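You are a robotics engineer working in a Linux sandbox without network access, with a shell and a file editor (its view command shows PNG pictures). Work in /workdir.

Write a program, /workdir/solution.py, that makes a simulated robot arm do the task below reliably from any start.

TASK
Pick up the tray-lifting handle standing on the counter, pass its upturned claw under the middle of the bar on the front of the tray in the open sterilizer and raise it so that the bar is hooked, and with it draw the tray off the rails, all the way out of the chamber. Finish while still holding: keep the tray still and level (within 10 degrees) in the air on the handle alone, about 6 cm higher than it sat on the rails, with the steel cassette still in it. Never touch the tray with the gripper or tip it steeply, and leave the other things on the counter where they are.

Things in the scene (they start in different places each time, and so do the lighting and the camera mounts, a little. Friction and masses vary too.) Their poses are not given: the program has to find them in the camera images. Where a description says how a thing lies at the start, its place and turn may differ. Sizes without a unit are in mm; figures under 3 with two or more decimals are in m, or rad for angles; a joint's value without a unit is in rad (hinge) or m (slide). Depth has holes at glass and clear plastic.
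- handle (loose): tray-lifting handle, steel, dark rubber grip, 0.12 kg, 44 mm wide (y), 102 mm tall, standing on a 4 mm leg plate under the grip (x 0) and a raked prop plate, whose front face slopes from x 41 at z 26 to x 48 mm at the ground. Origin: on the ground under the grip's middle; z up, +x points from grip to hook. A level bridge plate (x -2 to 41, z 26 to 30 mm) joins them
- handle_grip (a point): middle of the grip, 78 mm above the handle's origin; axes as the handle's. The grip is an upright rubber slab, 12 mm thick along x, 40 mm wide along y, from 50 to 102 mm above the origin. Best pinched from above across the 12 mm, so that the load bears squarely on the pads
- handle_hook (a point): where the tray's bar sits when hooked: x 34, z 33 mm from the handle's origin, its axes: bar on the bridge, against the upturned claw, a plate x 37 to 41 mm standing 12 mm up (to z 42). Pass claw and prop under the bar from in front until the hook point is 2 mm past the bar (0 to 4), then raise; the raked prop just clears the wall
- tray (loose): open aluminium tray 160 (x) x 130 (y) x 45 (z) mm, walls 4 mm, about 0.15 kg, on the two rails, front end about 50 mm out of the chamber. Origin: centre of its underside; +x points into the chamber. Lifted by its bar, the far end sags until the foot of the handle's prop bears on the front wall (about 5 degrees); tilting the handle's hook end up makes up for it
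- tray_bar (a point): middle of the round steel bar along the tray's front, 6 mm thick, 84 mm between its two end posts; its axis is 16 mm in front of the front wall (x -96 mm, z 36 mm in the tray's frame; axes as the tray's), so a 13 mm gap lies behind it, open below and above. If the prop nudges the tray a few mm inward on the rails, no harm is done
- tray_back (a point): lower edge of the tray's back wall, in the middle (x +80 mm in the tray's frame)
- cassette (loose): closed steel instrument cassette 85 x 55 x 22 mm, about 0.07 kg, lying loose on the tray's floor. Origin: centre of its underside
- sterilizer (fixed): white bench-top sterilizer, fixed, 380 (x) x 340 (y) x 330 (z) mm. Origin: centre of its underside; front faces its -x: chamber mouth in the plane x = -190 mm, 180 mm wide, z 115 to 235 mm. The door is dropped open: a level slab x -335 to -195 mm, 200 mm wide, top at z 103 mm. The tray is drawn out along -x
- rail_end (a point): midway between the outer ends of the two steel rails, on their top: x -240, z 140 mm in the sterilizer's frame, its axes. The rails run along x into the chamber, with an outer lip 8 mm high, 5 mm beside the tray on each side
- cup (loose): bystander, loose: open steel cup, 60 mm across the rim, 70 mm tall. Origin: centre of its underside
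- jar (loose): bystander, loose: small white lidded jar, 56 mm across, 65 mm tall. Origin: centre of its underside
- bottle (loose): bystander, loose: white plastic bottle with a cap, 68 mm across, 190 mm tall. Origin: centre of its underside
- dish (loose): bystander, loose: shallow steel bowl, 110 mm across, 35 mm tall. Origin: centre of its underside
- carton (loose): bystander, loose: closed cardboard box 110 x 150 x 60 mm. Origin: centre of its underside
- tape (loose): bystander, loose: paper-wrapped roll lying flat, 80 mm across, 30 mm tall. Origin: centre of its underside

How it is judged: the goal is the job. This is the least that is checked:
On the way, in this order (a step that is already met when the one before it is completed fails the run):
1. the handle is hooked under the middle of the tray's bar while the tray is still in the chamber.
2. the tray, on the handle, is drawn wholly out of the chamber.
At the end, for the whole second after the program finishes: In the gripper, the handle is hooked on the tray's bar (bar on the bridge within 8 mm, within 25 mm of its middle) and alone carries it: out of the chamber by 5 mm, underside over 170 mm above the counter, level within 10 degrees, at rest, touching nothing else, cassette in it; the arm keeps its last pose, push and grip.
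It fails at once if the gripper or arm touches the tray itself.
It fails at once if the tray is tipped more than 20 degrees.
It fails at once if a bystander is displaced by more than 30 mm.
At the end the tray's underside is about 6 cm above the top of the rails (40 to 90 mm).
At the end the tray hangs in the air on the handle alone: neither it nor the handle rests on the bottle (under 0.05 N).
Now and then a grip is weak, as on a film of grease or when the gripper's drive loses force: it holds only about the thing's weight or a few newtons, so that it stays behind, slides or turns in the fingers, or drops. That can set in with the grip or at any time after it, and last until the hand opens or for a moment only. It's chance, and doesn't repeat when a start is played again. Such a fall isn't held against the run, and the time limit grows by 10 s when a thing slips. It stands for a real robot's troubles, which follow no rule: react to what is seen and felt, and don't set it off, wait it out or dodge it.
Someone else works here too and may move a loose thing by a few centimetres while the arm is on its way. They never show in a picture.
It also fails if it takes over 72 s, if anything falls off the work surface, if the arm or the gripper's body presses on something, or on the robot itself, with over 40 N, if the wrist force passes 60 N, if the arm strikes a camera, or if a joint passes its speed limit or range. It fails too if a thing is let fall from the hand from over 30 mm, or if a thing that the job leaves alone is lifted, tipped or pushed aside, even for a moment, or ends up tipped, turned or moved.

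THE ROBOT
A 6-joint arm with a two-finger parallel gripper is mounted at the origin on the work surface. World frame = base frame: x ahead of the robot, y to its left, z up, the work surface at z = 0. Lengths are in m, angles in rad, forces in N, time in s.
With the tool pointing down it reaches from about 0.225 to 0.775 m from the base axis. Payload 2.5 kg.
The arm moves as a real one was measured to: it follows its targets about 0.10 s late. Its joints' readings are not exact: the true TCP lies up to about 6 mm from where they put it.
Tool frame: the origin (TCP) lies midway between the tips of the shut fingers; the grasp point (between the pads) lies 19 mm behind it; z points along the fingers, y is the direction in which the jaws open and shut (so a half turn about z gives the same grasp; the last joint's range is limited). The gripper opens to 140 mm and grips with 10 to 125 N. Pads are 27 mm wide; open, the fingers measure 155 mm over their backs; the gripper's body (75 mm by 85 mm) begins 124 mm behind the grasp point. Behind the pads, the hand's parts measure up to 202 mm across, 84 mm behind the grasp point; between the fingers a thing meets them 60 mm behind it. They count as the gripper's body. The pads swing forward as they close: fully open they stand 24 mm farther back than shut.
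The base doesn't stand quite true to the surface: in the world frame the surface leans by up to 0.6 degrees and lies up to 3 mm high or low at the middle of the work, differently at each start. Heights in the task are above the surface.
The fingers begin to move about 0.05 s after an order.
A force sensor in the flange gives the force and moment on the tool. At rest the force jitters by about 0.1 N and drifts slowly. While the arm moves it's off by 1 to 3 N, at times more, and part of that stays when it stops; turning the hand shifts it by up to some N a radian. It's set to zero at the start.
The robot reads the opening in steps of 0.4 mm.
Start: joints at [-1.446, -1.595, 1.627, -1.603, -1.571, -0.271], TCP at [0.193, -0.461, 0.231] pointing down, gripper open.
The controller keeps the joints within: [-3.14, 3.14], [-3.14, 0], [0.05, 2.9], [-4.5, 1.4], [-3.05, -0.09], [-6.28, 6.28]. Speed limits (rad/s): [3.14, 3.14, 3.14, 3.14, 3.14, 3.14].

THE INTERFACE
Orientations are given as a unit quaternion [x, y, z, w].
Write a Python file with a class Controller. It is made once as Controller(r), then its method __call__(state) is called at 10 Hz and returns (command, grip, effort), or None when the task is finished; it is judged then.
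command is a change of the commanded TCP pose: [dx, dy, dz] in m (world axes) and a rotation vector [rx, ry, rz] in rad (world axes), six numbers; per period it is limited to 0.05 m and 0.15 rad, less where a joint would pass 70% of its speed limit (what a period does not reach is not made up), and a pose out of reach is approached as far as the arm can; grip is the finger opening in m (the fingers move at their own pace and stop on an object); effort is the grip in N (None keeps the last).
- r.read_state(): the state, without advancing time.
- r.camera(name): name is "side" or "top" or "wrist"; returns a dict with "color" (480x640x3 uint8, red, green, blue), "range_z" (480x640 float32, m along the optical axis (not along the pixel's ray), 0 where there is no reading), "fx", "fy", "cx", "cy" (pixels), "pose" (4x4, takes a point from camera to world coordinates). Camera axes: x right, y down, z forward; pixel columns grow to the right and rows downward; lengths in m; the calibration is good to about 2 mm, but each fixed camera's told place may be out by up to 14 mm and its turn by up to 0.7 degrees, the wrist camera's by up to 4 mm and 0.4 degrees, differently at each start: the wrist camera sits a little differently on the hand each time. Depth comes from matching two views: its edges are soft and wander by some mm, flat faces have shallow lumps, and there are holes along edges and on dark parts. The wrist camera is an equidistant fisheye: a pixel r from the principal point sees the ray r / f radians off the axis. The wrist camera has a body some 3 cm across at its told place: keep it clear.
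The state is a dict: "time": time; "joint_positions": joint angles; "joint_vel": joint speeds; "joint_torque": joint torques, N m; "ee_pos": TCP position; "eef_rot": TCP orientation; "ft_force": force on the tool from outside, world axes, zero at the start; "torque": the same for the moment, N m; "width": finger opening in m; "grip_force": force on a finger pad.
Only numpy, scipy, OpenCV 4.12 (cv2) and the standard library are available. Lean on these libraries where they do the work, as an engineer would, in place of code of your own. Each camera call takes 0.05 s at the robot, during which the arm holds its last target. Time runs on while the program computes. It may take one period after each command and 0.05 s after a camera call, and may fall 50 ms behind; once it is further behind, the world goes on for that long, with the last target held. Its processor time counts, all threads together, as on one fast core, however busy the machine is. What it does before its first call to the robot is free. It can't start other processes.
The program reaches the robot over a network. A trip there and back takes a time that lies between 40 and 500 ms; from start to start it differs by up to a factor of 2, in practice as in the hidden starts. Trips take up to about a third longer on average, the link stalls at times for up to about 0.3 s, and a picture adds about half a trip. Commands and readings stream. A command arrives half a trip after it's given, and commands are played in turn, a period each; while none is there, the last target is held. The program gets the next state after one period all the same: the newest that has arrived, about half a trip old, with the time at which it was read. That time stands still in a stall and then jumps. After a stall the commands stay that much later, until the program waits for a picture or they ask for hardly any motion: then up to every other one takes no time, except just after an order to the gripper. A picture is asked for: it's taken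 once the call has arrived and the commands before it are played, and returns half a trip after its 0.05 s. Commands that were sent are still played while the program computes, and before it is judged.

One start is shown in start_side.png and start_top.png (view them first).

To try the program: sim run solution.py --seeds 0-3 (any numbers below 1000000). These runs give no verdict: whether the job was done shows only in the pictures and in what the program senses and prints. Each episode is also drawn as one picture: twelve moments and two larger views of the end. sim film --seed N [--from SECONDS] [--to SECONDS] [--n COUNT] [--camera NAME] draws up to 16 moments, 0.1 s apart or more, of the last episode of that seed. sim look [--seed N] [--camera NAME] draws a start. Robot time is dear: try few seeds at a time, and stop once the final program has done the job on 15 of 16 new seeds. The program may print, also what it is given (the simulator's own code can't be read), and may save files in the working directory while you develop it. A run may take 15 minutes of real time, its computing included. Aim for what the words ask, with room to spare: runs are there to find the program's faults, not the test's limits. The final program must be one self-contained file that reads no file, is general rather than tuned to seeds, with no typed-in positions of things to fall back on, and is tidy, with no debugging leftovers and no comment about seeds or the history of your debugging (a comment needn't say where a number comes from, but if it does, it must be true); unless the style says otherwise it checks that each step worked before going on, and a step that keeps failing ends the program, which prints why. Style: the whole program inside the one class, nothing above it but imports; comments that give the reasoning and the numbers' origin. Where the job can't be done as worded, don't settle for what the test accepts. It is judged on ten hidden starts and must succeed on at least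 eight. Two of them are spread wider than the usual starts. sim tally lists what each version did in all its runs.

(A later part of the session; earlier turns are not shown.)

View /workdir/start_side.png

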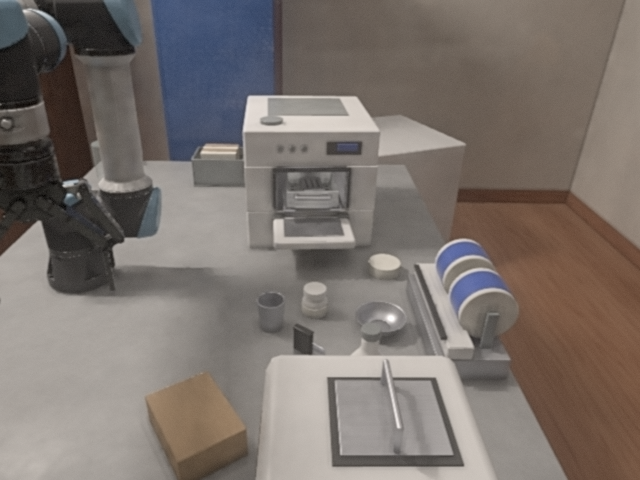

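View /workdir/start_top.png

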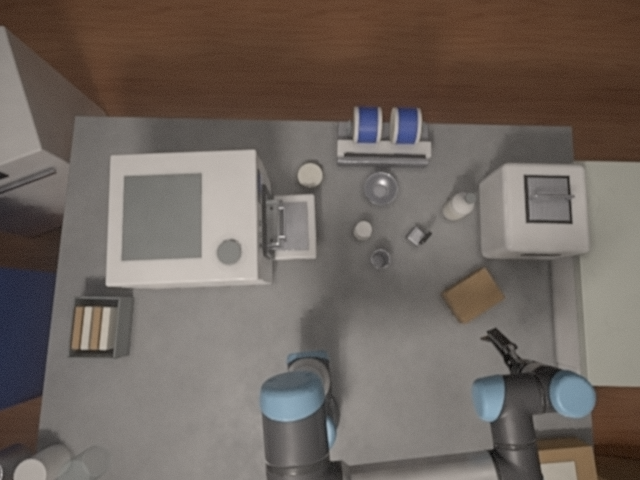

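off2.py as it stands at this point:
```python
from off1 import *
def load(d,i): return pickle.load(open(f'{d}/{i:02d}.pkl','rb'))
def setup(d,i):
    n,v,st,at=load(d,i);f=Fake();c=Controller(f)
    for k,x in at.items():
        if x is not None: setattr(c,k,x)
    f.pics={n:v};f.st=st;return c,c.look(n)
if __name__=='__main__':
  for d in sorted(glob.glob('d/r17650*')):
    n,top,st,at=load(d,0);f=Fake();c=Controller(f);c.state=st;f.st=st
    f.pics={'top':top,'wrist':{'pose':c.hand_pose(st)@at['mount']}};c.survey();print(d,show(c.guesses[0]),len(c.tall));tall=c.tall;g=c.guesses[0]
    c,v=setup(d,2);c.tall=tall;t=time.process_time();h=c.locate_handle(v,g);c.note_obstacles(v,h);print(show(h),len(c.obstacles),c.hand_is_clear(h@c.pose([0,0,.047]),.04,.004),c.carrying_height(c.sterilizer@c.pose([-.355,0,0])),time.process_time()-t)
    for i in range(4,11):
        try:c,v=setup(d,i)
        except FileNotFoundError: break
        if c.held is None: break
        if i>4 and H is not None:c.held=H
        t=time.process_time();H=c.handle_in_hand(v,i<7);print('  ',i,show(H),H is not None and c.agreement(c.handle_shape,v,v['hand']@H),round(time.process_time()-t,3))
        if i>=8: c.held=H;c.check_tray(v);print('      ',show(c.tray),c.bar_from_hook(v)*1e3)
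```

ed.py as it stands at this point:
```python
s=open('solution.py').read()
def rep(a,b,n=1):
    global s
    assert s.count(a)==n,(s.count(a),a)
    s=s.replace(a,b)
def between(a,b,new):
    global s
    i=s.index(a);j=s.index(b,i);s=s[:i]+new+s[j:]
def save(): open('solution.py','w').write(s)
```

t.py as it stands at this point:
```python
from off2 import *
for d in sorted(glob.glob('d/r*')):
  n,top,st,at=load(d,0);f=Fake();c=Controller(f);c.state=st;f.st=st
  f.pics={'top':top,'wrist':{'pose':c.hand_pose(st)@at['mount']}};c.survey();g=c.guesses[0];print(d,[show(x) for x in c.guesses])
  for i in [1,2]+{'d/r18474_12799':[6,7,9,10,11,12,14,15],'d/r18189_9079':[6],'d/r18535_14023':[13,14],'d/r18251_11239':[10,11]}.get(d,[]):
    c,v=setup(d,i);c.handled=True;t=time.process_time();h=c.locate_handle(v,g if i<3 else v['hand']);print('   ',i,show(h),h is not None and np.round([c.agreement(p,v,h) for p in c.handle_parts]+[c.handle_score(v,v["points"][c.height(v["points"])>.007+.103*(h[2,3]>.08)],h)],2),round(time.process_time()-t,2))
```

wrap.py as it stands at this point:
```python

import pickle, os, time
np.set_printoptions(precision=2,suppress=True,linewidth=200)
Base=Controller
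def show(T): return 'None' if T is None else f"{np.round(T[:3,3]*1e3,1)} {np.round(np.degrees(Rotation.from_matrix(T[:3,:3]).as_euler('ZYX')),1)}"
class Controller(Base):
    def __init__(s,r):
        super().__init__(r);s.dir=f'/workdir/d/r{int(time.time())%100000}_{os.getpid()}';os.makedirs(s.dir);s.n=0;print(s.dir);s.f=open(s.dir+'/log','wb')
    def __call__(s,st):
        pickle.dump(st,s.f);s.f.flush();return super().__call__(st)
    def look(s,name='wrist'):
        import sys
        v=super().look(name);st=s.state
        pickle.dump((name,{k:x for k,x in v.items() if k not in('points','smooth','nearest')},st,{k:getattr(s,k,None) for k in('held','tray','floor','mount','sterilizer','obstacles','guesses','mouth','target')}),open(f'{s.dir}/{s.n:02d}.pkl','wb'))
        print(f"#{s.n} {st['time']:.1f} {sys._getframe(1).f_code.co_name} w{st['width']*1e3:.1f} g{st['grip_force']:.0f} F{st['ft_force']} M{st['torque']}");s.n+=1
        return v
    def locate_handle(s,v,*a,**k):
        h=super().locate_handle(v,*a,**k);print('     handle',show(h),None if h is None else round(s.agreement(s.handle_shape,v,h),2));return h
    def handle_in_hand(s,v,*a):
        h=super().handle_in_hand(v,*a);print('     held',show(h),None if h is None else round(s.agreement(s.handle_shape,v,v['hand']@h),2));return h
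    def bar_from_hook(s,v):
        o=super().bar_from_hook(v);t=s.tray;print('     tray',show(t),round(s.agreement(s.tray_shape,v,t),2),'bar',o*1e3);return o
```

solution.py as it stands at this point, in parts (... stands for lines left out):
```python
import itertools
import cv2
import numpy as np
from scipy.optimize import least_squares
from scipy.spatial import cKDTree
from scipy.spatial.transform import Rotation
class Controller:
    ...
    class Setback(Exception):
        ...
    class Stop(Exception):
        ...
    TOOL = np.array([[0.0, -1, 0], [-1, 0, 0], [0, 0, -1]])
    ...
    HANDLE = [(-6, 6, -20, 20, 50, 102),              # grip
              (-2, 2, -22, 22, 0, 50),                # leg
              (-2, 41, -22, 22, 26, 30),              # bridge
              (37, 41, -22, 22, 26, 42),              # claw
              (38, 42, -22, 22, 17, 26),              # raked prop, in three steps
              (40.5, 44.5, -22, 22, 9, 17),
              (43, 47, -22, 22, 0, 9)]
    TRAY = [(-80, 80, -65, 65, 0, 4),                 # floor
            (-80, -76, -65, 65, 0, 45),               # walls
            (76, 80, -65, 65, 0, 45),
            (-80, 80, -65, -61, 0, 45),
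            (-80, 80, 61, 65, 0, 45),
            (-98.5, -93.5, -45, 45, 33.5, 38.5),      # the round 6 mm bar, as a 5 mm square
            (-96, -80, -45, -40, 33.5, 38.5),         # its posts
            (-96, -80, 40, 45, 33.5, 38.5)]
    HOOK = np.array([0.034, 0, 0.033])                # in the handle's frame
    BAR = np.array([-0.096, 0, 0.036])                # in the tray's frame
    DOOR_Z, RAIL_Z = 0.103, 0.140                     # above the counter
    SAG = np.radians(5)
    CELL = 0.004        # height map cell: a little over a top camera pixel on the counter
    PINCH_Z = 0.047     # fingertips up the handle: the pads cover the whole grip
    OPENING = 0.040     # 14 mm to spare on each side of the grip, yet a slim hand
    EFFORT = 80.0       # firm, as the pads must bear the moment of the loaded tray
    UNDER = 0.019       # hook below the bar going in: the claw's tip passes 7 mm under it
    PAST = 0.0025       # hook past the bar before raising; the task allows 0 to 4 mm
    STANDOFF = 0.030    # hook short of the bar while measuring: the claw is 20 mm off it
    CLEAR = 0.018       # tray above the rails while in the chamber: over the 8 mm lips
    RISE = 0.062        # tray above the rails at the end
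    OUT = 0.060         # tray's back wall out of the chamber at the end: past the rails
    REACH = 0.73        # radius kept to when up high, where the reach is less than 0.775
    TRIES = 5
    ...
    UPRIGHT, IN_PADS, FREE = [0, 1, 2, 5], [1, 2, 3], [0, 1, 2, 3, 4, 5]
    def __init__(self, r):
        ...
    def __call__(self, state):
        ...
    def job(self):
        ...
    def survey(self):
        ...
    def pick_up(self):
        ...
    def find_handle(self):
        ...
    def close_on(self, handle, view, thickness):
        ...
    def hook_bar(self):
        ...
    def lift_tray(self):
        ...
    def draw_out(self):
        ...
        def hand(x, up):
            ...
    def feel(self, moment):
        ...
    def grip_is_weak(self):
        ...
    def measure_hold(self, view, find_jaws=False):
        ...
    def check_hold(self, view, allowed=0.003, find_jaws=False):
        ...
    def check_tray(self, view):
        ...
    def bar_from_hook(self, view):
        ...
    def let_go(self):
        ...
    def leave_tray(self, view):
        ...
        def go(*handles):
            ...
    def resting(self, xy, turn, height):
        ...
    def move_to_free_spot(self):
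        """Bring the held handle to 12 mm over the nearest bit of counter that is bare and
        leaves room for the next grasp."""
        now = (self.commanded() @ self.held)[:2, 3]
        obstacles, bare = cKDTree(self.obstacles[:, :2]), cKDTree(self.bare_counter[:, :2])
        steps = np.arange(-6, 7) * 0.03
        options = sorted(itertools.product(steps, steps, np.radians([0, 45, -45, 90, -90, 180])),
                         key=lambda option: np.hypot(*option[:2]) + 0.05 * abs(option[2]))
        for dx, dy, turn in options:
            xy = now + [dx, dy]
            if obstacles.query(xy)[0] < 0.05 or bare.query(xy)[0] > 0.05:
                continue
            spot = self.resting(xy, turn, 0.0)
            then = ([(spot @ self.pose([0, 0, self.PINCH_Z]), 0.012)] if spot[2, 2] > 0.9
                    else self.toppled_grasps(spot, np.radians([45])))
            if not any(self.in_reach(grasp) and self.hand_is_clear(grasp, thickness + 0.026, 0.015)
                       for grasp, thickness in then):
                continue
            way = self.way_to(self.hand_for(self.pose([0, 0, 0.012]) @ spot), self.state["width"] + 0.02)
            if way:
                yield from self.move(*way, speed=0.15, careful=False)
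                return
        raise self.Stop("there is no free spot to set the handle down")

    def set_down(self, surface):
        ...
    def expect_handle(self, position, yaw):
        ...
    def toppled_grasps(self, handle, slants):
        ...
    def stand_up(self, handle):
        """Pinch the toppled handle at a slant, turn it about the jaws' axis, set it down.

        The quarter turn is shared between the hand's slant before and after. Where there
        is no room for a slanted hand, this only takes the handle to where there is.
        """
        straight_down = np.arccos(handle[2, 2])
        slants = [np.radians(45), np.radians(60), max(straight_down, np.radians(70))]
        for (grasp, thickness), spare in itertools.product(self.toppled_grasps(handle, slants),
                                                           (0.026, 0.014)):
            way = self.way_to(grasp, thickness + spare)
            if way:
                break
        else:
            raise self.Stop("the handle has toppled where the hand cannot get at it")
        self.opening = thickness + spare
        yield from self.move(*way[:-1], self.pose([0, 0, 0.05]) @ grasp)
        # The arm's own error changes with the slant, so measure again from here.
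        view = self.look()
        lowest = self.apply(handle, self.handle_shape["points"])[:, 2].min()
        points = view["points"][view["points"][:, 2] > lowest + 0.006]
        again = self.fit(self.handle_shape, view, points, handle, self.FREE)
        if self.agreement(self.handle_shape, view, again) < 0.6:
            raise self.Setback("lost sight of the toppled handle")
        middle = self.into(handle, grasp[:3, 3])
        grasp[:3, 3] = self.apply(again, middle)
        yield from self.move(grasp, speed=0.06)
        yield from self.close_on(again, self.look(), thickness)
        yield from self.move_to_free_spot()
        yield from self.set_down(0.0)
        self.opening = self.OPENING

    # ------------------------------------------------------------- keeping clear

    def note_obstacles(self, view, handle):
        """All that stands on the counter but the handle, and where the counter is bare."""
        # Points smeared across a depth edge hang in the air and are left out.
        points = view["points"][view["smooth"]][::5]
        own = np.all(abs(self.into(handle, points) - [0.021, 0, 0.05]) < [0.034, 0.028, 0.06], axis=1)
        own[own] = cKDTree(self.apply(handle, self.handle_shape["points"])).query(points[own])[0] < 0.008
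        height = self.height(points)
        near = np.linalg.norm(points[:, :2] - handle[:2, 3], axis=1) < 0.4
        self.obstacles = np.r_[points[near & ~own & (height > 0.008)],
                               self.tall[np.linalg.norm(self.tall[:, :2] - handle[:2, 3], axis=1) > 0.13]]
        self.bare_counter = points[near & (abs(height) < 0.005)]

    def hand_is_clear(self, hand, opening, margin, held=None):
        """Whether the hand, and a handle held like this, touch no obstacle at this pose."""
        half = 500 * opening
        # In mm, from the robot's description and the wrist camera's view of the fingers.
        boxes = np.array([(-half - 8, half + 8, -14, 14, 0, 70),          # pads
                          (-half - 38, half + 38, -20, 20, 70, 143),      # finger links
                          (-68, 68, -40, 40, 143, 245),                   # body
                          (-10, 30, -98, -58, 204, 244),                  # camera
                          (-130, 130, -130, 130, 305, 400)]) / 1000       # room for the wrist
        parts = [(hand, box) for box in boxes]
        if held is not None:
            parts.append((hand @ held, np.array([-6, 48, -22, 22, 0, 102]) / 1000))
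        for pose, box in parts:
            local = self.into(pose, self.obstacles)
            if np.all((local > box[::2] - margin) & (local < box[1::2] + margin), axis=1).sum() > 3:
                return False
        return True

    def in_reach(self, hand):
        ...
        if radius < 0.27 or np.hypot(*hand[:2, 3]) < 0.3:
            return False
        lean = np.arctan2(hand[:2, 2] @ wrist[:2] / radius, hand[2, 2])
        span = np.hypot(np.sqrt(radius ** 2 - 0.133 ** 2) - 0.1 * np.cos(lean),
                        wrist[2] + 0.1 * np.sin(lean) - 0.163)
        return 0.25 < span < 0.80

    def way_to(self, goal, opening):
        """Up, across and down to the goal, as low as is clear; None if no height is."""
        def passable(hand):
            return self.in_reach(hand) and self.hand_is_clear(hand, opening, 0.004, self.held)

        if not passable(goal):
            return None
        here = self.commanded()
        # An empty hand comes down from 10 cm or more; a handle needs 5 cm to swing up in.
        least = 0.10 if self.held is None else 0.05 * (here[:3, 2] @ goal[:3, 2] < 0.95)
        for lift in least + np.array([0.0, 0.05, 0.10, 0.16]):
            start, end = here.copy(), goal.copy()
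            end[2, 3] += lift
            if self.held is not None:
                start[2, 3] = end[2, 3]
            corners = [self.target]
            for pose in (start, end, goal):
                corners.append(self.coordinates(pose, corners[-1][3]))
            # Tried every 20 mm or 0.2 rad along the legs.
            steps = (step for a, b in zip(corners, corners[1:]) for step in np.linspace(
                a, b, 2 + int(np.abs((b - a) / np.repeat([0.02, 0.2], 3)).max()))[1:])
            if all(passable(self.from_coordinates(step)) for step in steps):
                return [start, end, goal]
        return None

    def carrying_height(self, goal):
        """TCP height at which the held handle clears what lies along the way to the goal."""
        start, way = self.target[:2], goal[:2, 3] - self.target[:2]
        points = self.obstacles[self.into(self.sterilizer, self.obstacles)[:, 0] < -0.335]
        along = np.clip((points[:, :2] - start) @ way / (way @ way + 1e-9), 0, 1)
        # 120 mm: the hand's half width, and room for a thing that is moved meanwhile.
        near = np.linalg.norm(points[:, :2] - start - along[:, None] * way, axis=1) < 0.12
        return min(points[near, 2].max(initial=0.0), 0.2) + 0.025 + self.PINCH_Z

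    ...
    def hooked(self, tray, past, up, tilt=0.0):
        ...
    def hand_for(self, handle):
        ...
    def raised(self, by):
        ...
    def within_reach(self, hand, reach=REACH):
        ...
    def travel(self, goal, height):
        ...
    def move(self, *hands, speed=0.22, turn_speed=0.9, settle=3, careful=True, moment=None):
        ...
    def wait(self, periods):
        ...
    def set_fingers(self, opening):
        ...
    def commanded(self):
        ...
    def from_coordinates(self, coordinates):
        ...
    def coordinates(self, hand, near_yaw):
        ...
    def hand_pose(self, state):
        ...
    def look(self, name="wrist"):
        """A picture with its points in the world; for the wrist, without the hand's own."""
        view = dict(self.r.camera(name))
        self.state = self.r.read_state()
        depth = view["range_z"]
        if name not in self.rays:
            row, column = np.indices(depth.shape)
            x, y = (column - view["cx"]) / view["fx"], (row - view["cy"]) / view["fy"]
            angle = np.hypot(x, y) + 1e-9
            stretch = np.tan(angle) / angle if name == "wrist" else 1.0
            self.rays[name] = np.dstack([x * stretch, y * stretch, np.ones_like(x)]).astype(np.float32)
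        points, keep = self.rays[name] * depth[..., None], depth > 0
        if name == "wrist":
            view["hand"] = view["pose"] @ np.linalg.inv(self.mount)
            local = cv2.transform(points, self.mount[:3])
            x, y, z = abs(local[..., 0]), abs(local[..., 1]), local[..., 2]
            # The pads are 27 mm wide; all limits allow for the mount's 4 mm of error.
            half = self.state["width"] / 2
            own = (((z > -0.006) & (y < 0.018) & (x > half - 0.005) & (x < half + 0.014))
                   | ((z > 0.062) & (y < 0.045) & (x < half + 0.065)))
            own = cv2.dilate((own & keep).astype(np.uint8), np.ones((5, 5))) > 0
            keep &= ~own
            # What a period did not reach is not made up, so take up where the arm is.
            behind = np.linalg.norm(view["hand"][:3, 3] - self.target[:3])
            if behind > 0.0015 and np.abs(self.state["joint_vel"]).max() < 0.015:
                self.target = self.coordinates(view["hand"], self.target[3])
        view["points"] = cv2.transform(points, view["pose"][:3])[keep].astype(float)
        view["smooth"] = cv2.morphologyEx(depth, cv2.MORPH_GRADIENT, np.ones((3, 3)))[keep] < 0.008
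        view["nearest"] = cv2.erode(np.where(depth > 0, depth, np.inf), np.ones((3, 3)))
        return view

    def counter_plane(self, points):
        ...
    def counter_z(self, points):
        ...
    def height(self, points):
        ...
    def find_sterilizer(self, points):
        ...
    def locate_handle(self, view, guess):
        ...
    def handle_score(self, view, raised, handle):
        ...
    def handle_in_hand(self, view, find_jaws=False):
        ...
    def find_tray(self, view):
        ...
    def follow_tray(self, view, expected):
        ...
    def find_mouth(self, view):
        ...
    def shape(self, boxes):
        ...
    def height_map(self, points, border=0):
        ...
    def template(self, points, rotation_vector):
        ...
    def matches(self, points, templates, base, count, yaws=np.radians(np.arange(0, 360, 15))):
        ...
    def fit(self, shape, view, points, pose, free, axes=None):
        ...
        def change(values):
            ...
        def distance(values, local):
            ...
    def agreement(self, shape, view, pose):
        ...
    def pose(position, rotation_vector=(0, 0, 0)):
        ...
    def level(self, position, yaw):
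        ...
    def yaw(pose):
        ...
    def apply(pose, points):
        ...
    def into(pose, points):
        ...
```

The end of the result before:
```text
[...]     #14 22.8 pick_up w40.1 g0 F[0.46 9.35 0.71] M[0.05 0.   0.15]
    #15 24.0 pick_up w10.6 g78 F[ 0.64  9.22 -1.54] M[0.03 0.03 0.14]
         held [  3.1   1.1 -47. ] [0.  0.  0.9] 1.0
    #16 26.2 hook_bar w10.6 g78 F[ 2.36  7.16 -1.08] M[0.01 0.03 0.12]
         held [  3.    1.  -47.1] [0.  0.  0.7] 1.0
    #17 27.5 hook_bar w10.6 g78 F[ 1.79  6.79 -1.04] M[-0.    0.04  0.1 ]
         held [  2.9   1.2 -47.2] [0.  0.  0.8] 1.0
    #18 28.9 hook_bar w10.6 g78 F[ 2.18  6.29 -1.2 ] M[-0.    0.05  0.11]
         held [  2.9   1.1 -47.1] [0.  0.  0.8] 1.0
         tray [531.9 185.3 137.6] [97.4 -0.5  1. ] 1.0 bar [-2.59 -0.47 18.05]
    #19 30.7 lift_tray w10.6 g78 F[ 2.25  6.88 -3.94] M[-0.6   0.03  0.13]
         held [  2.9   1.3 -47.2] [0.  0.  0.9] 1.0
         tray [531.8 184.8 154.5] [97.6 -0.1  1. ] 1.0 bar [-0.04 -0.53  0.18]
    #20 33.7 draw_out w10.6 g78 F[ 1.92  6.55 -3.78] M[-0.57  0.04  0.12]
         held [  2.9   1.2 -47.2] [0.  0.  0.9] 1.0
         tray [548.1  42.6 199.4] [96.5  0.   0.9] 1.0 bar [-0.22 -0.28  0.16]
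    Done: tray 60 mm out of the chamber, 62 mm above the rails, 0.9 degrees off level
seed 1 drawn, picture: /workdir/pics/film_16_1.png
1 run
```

```bash
cd /workdir; python3 - <<'E'
from off2 import *
for s in log('d/r18732_15616'):
    if 15.3<s['time']: print(round(s['time'],2),s['ee_pos'].round(3),R.from_matrix(hand(s)[0]).as_euler('ZYX',degrees=True).round(0),s['joint_positions'].round(2),s['joint_vel'].round(1),round(s['width']*1e3),s['ft_force'].round(0))
E
sim film --seed 3 --from 13.5 --to 19.3 --n 12
```

View /workdir/pics/film_15_3.png

```text
15.47 [ 0.507 -0.198  0.009] [12. -1. 32.] [-0.82 -1.05  1.54 -1.57 -1.27  0.47] [-0.  0.  0.  0. -0.  0.] 38 [-0. -1.  0.]
15.57 [ 0.507 -0.198  0.009] [12. -1. 32.] [-0.82 -1.05  1.54 -1.57 -1.27  0.47] [-0.  0.  0.  0. -0. -0.] 20 [-0. -1.  0.]
15.68 [ 0.507 -0.198  0.009] [12. -1. 32.] [-0.82 -1.05  1.54 -1.57 -1.27  0.47] [ 0. -0. -0.  0.  0. -0.] 9 [ 0. -1.  3.]
16.35 [ 0.507 -0.198  0.009] [12. -1. 32.] [-0.82 -1.05  1.54 -1.57 -1.27  0.47] [ 0. -0. -0.  0. -0.  0.] 9 [ 1. -1.  2.]
16.45 [ 0.507 -0.198  0.011] [12. -1. 33.] [-0.82 -1.05  1.54 -1.57 -1.27  0.47] [ 0.  -0.  -0.   0.1  0.  -0. ] 9 [ 0. -0. -2.]
16.55 [ 0.507 -0.198  0.016] [12. -1. 33.] [-0.82 -1.06  1.53 -1.56 -1.27  0.47] [ 0.  -0.1 -0.1  0.2 -0.  -0. ] 9 [ 0. -1. -3.]
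16.64 [ 0.507 -0.198  0.026] [12. -1. 33.] [-0.82 -1.07  1.52 -1.53 -1.27  0.47] [ 0.  -0.1 -0.1  0.3 -0.  -0. ] 9 [-0. -0. -1.]
16.75 [ 0.507 -0.198  0.041] [12. -1. 33.] [-0.82 -1.08  1.5  -1.5  -1.27  0.47] [ 0.  -0.1 -0.2  0.3 -0.   0. ] 9 [ 1. -1. -2.]
16.85 [ 0.507 -0.198  0.057] [12. -1. 33.] [-0.82 -1.1   1.48 -1.46 -1.27  0.47] [ 0.  -0.2 -0.2  0.4  0.   0. ] 9 [ 0. -0. -3.]
16.95 [ 0.507 -0.198  0.075] [12. -1. 33.] [-0.82 -1.11  1.46 -1.42 -1.27  0.47] [ 0.  -0.1 -0.3  0.4  0.   0. ] 9 [-0.  0. -1.]
17.04 [ 0.507 -0.198  0.09 ] [12. -1. 32.] [-0.82 -1.12  1.43 -1.39 -1.27  0.47] [ 0.  -0.1 -0.3  0.4 -0.  -0. ] 9 [ 0. -0. -1.]
17.15 [ 0.507 -0.198  0.105] [12. -1. 32.] [-0.82 -1.13  1.41 -1.35 -1.27  0.47] [ 0.  -0.1 -0.2  0.3 -0.   0. ] 9 [ 0. -0. -1.]
17.24 [ 0.507 -0.198  0.114] [12. -1. 32.] [-0.82 -1.14  1.39 -1.34 -1.28  0.47] [ 0.  -0.1 -0.1  0.1 -0.   0. ] 9 [-0. -1. -2.]
17.35 [ 0.508 -0.198  0.12 ] [12. -1. 31.] [-0.81 -1.15  1.39 -1.34 -1.29  0.47] [ 0.1 -0.1  0.  -0.1 -0.1  0. ] 9 [ 0. -1. -1.]
17.45 [ 0.51  -0.198  0.121] [13. -1. 29.] [-0.79 -1.17  1.4  -1.36 -1.3   0.48] [ 0.2 -0.2  0.1 -0.3 -0.2  0.1] 9 [ 0. -1. -2.]
17.55 [ 0.512 -0.198  0.121] [15. -1. 26.] [-0.77 -1.19  1.42 -1.41 -1.33  0.49] [ 0.2 -0.2  0.2 -0.5 -0.3  0.1] 9 [-1. -1. -1.]
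17.65 [ 0.516 -0.198  0.121] [17. -1. 22.] [-0.75 -1.22  1.45 -1.47 -1.36  0.5 ] [ 0.3 -0.3  0.3 -0.7 -0.4  0.1] 9 [ 0. -1. -2.]
17.75 [ 0.52  -0.198  0.121] [19. -1. 18.] [-0.71 -1.25  1.49 -1.54 -1.41  0.5 ] [ 0.4 -0.4  0.5 -0.8 -0.5  0.1] 9 [ 0. -1. -1.]
17.85 [ 0.525 -0.198  0.121] [22. -1. 12.] [-0.68 -1.29  1.54 -1.64 -1.46  0.51] [ 0.4 -0.4  0.6 -1.  -0.5  0. ] 9 [-1.  1. -1.]
17.94 [ 0.53  -0.198  0.121] [24. -1.  7.] [-0.64 -1.33  1.6  -1.74 -1.5   0.51] [ 0.4 -0.5  0.7 -1.2 -0.5 -0. ] 9 [-1. -0. -1.]
18.05 [ 0.536 -0.198  0.121] [28. -0. -0.] [-0.59 -1.38  1.68 -1.87 -1.56  0.5 ] [ 0.4 -0.5  0.8 -1.4 -0.6 -0.1] 9 [-1. -0. -1.]
18.15 [ 0.543 -0.198  0.121] [31. -0. -7.] [-0.55 -1.43  1.77 -2.02 -1.62  0.48] [ 0.4 -0.4  0.9 -1.5 -0.5 -0.2] 9 [ 0. -1. -1.]
18.25 [ 0.549 -0.198  0.121] [ 34.  -0. -14.] [-0.52 -1.47  1.87 -2.18 -1.67  0.45] [ 0.4 -0.4  1.  -1.7 -0.5 -0.3] 9 [ 0.  1. -2.]
18.35 [ 0.556 -0.198  0.121] [ 38.   0. -21.] [-0.48 -1.5   1.97 -2.37 -1.72  0.41] [ 0.3 -0.3  1.  -1.9 -0.4 -0.4] 9 [-1.  1. -1.]
18.45 [ 0.562 -0.198  0.121] [ 41.   0. -27.] [-0.46 -1.52  2.07 -2.56 -1.75  0.36] [ 0.2 -0.1  1.  -2.  -0.3 -0.5] 9 [-1.  1. -1.]
18.55 [ 0.568 -0.198  0.121] [ 44.   0. -34.] [-0.44 -1.52  2.16 -2.77 -1.77  0.3 ] [ 0.1  0.   0.9 -2.1 -0.1 -0.6] 9 [-0.  1. -2.]
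18.65 [ 0.574 -0.198  0.121] [ 47.   0. -40.] [-0.44 -1.51  2.25 -2.98 -1.77  0.24] [ 0.   0.2  0.8 -2.1  0.  -0.6] 9 [-1.  1. -2.]
18.74 [ 0.578 -0.198  0.121] [ 49.   0. -45.] [-0.44 -1.48  2.31 -3.16 -1.77  0.19] [-0.   0.4  0.7 -2.   0.1 -0.5] 9 [-1.  1. -3.]
18.85 [ 0.582 -0.198  0.121] [ 52.   1. -50.] [-0.45 -1.43  2.38 -3.37 -1.74  0.13] [-0.1  0.5  0.5 -1.8  0.2 -0.5] 9 [-2.  0. -2.]
18.95 [ 0.586 -0.198  0.121] [ 54.   1. -54.] [-0.46 -1.38  2.42 -3.54 -1.72  0.09] [-0.1  0.5  0.4 -1.5  0.3 -0.4] 9 [-2.  0. -0.]
19.05 [ 0.588 -0.198  0.122] [ 55.   1. -57.] [-0.47 -1.34  2.44 -3.67 -1.69  0.06] [-0.1  0.4  0.2 -1.2  0.2 -0.3] 9 [-3. -0.  4.]
19.15 [ 0.59  -0.198  0.122] [ 56.   1. -59.] [-0.48 -1.3   2.46 -3.77 -1.67  0.04] [-0.1  0.4  0.1 -0.9  0.2 -0.2] 9 [-6. -1. 16.]
19.25 [ 0.592 -0.199  0.12 ] [ 56.   1. -61.] [-0.49 -1.26  2.47 -3.85 -1.66  0.03] [-0.   0.4  0.1 -0.7  0.1 -0.1] 9 [-13.  -3.  47.]
picture: /workdir/pics/part_1_3.png
```

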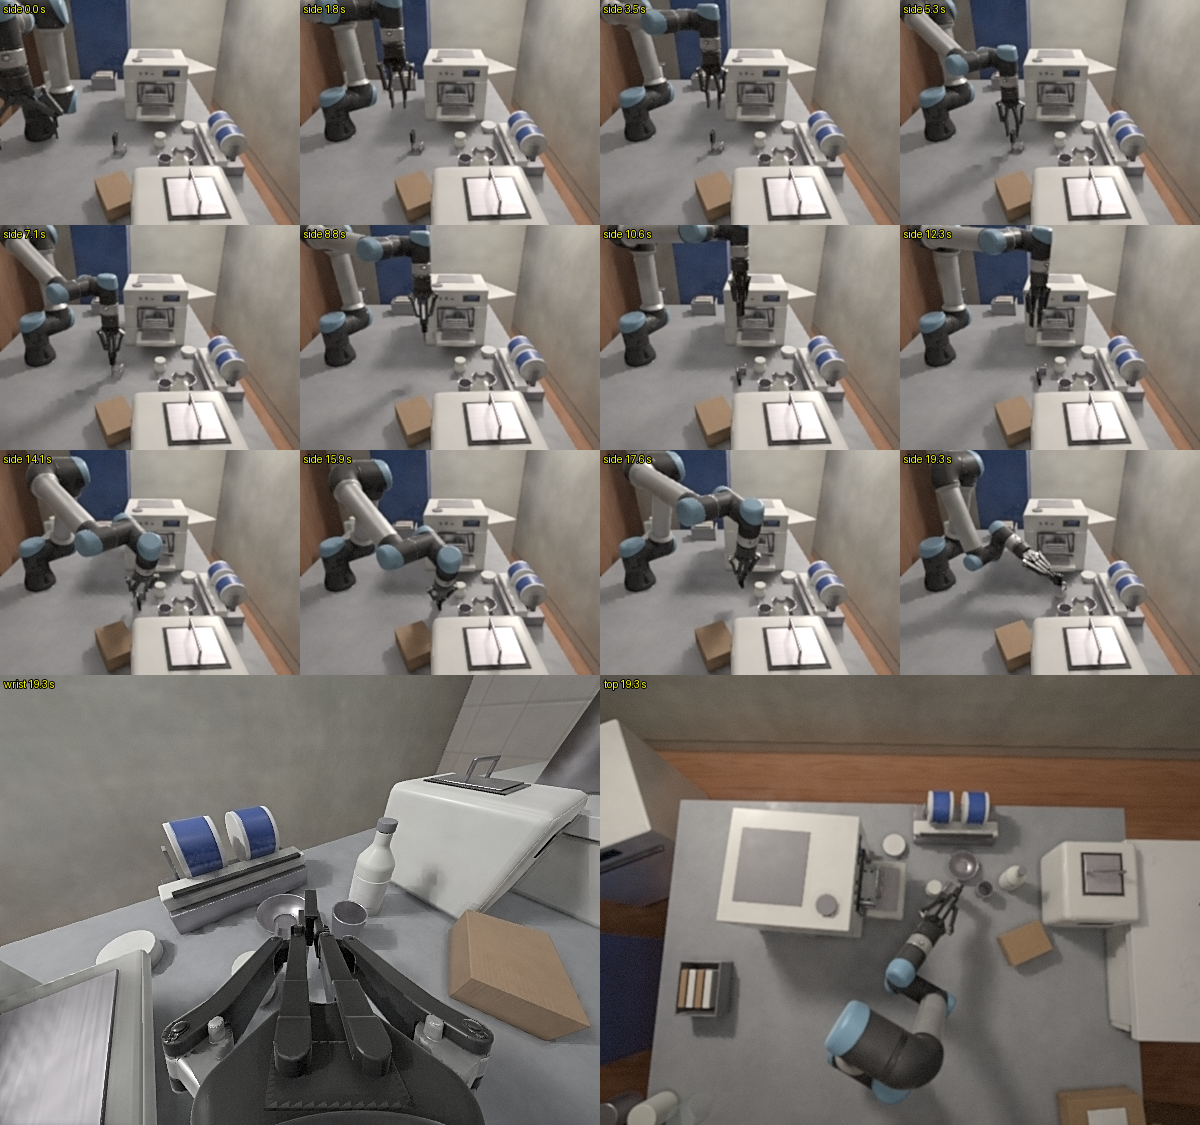

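```bash
cd /workdir; python3 - <<'E'
from off2 import *
d='d/r18732_15616'
O=load(d,8)[3]['obstacles'];P,ok=cloud(load(d,0)[1],False);P=P[ok&(P[...,2]>.02)]
cv2.imwrite('m.png',np.hstack([scat(O,0,1,(300,800),(-450,50),2,(0,150),2),scat(P,0,1,(300,800),(-450,50),2,(0,150),2)]))
E
```

View /workdir/m.png

View /workdir/pics/part_1_3.png

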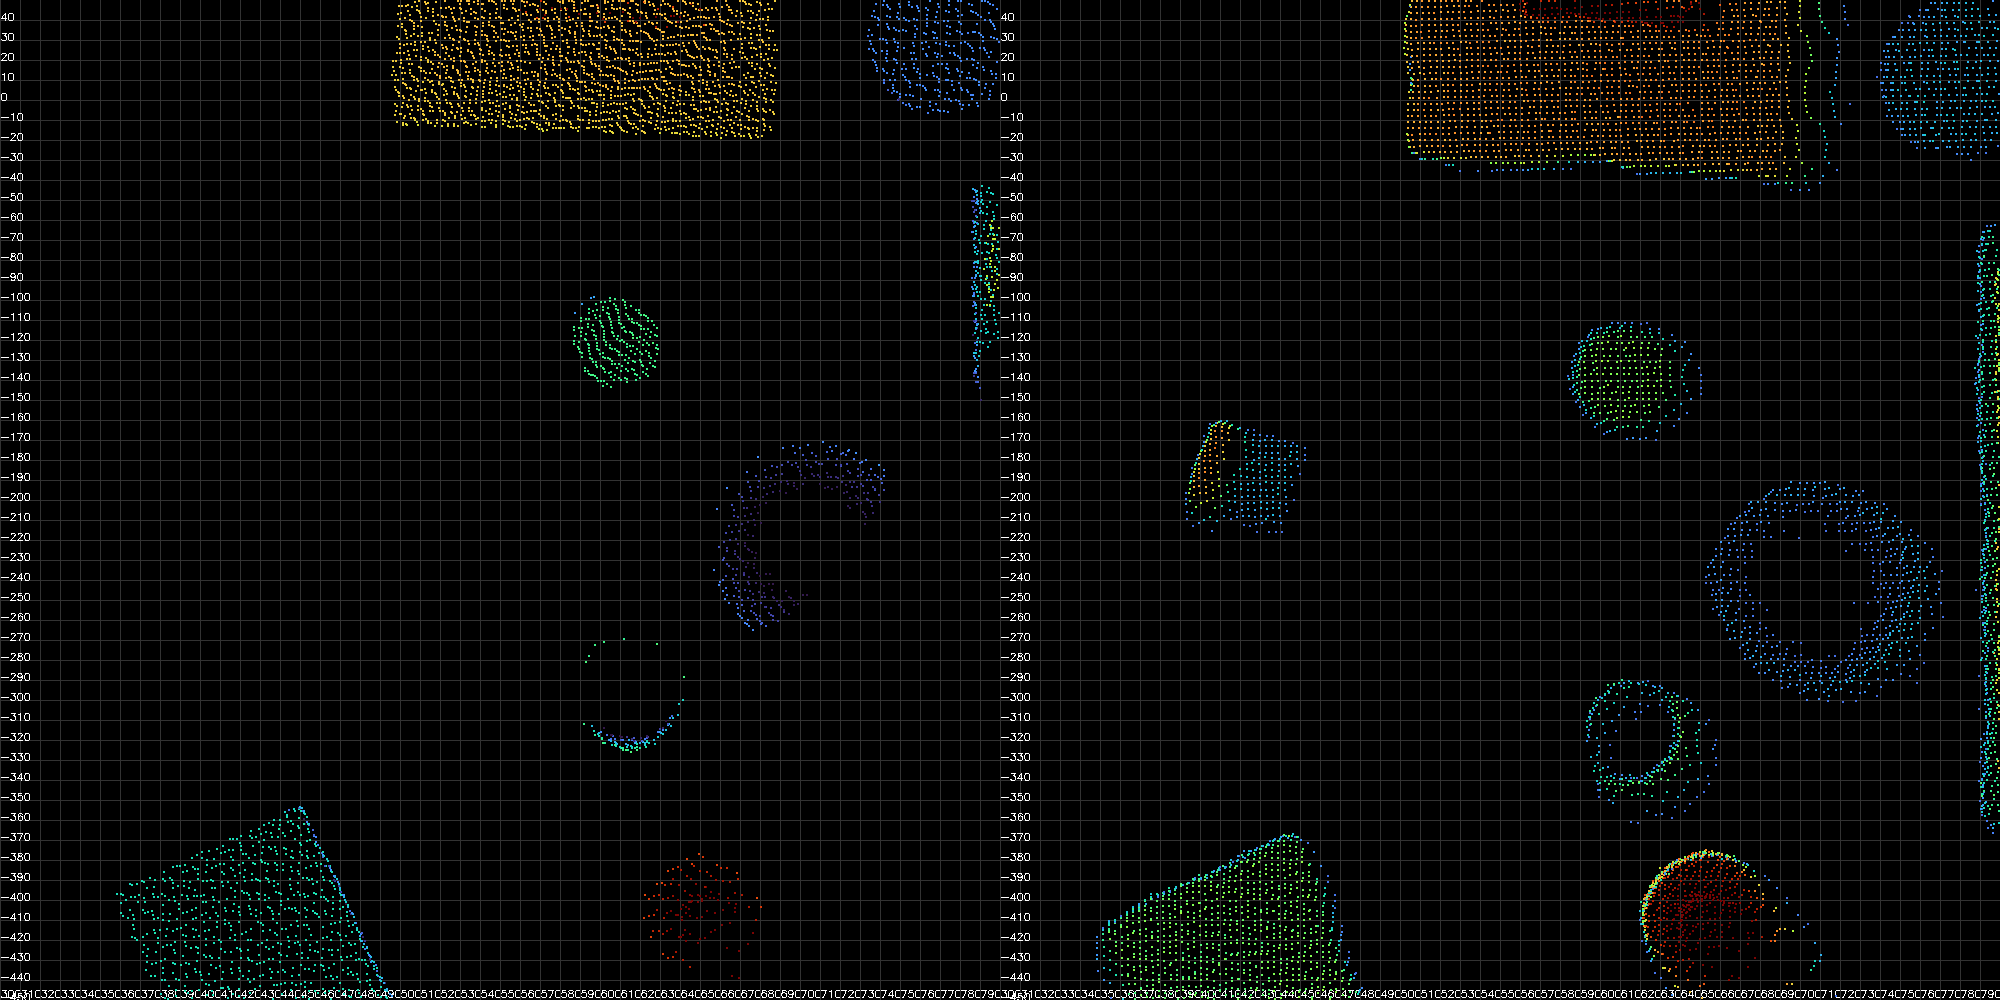

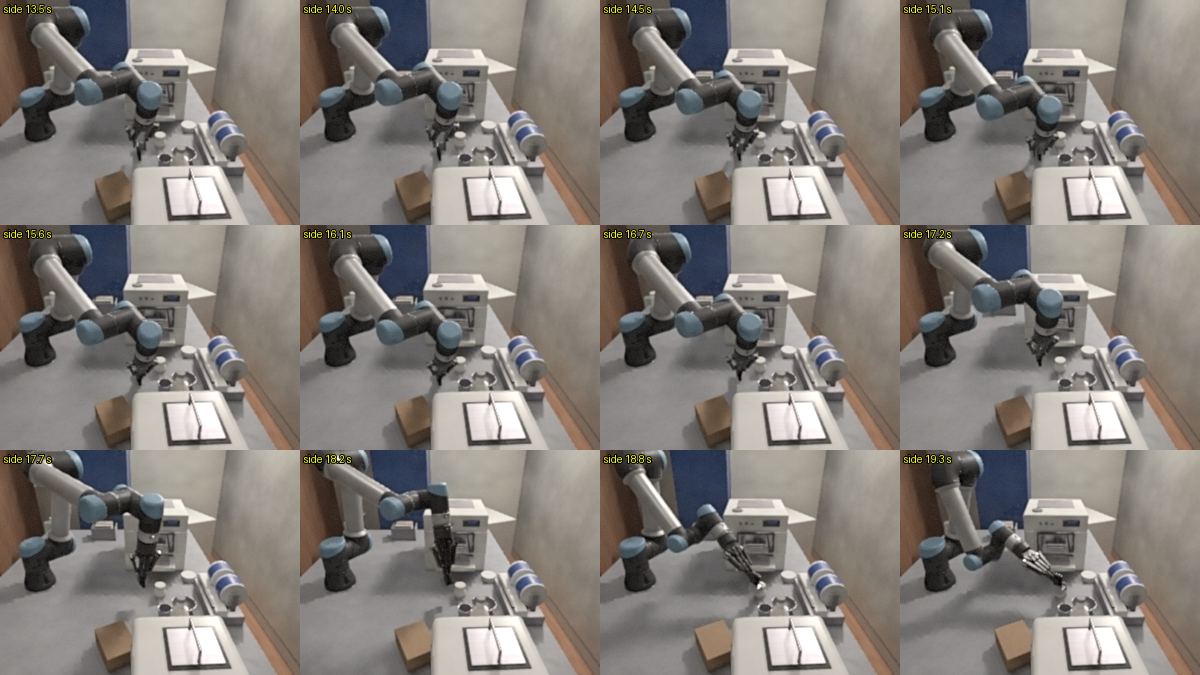

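```bash
cd /workdir; python3 - <<'E'
from ed import *
between("    def note_obstacles","    def hand_is_clear",'''    def note_obstacles(self, view, handle):
        """All that stands on the counter but the handle, and where the counter is bare."""
        points, smooth, by_hand = (view[key][::5] for key in ("points", "smooth", "by_hand"))
        shape = cKDTree(self.apply(handle, self.handle_shape["points"]))
        apart = shape.query(points, distance_upper_bound=0.03)[0]
        # Points smeared across a depth edge are kept, as a thin rim is nothing else, unless
        # the edge is the hand's or the handle's.
        real = (apart > 0.008) & (smooth | ((apart > 0.03) & ~by_hand))
        near = np.linalg.norm(points[:, :2] - handle[:2, 3], axis=1) < 0.4
        height = self.height(points)
        far_off = np.linalg.norm(self.tall[:, :2] - handle[:2, 3], axis=1) > 0.13
        self.obstacles = np.r_[points[real & near & (height > 0.008)], self.tall[far_off]]
        self.bare_counter = points[near & (abs(height) < 0.005)]

''')
rep('''            own = cv2.dilate((own & keep).astype(np.uint8), np.ones((5, 5))) > 0
            keep &= ~own
''','''            own = (own & keep).astype(np.uint8)
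            keep &= cv2.dilate(own, np.ones((5, 5))) == 0
            view["by_hand"] = cv2.dilate(own, np.ones((17, 17)))[keep] > 0
''')
between("    def way_to(","    def carrying_height",'''    def way_to(self, goal, opening):
        """Up, across and down to the goal, as low as is clear; None if no height is."""
        def passable(hand, margin):
            return self.in_reach(hand) and self.hand_is_clear(hand, opening, margin, self.held)

        def steps(a, b):    # every 20 mm or 0.2 rad
            count = np.abs((b - a) / np.repeat([0.02, 0.2], 3)).max()
            return map(self.from_coordinates, np.linspace(a, b, 2 + int(count))[1:])

        # Only where the handle has fallen may it be tight. It rises from there unchecked.
        tight = 0.004 if self.held is None else 0.018
        if not passable(goal, tight):
            return None
        here = self.commanded()
        # An empty hand comes down from 10 cm or more; a handle needs 5 cm to swing up in.
        least = 0.10 if self.held is None else 0.05 * (here[:3, 2] @ goal[:3, 2] < 0.95)
        for lift in least + np.array([0.0, 0.05, 0.10, 0.16]):
            start, end = here.copy(), goal.copy()
            end[2, 3] += lift
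            if self.held is not None:
                start[2, 3] = max(end[2, 3], here[2, 3])
            a = self.coordinates(start, self.target[3])
            b = self.coordinates(end, a[3])
            if (all(passable(hand, 0.018) for hand in steps(a, b))
                    and all(passable(hand, tight) for hand in steps(b, self.coordinates(goal, b[3])))):
                return [start, end, goal]
        return None

''')
rep("yield from self.move(*way, speed=0.15, careful=False)","yield from self.move(*way, speed=0.15, turn_speed=0.65, careful=False)")
rep("yield from self.move(*way[:-1], self.pose([0, 0, 0.05]) @ grasp)","yield from self.move(*way[:-1], self.pose([0, 0, 0.05]) @ grasp, turn_speed=0.75)")
rep("bare.query(xy)[0] > 0.05","bare.query(xy)[0] > 0.03")
save()
E
sed -i "s/'smooth','nearest')/'smooth','nearest','by_hand')/" wrap.py
cat > t.py <<'E'
from off2 import *
ims=[]
for d in sorted(glob.glob('d/r*')):
  n,top,st,at=load(d,0);f=Fake();c=Controller(f);c.state=st;f.st=st
  f.pics={'top':top,'wrist':{'pose':c.hand_pose(st)@at['mount']}};c.survey();g=c.guesses[0];tall=c.tall
  for i in [2]+{'d/r18535_14023':[14],'d/r18251_11239':[11],'d/r18832_18277':[13],'d/r18732_15616':[6],'d/r18189_9079':[6]}.get(d,[]):
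    c,v=setup(d,i);c.handled=True;c.tall=tall;c.floor=c.counter_plane(v['points']);h=c.locate_handle(v,v['hand']);t=time.process_time();c.note_obstacles(v,h);t=time.process_time()-t
    if h[2,2]>.9: print(d,i,round(t,2),[c.hand_is_clear(h@c.pose([0,0,.047]),.04,m) for m in(.004,.01,.02,.03)],round(c.carrying_height(c.sterilizer@c.pose([-.355,0,0])),3))
    else:
      print([[c.way_to(g,t+x) is not None for x in(.026,.014)] for g,t in c.toppled_grasps(h,np.radians([45,60,90]))])
      ims.append(scat(c.obstacles,0,1,(300,800),(-450,150),2,(0,250),1.8))
cv2.imwrite('m.png',np.hstack(ims))
E
OMP_NUM_THREADS=1 python3 t.py
```

View /workdir/m.png

```text
d/r17650_3885 2 0.02 [True, True, False, False] 0.173
d/r17650_3889 2 0.01 [True, True, True, True] 0.138
d/r17650_3890 2 0.02 [True, True, False, False] 0.172
d/r17650_3895 2 0.02 [True, True, True, True] 0.134
d/r18189_9079 2 0.02 [True, True, True, True] 0.139
[[False, False], [False, False], [False, False], [False, False], [False, True], [False, True]]
d/r18214_10051 2 0.02 [True, True, True, True] 0.131
d/r18251_11239 2 0.02 [True, True, True, True] 0.087
d/r18251_11239 11 0.02 [True, False, False, False] 0.103
d/r18474_12799 2 0.02 [True, True, True, True] 0.138
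d/r18535_14023 2 0.01 [True, True, True, True] 0.131
d/r18535_14023 14 0.02 [True, True, False, False] 0.142
d/r18732_15616 2 0.02 [True, True, True, True] 0.135
[[False, False], [False, False], [True, True], [True, True], [True, True], [True, True]]
d/r18732_15617 2 0.02 [True, True, True, True] 0.139
d/r18832_18277 2 0.02 [True, True, False, False] 0.172
d/r18832_18277 13 0.02 [False, False, False, False] 0.171
```

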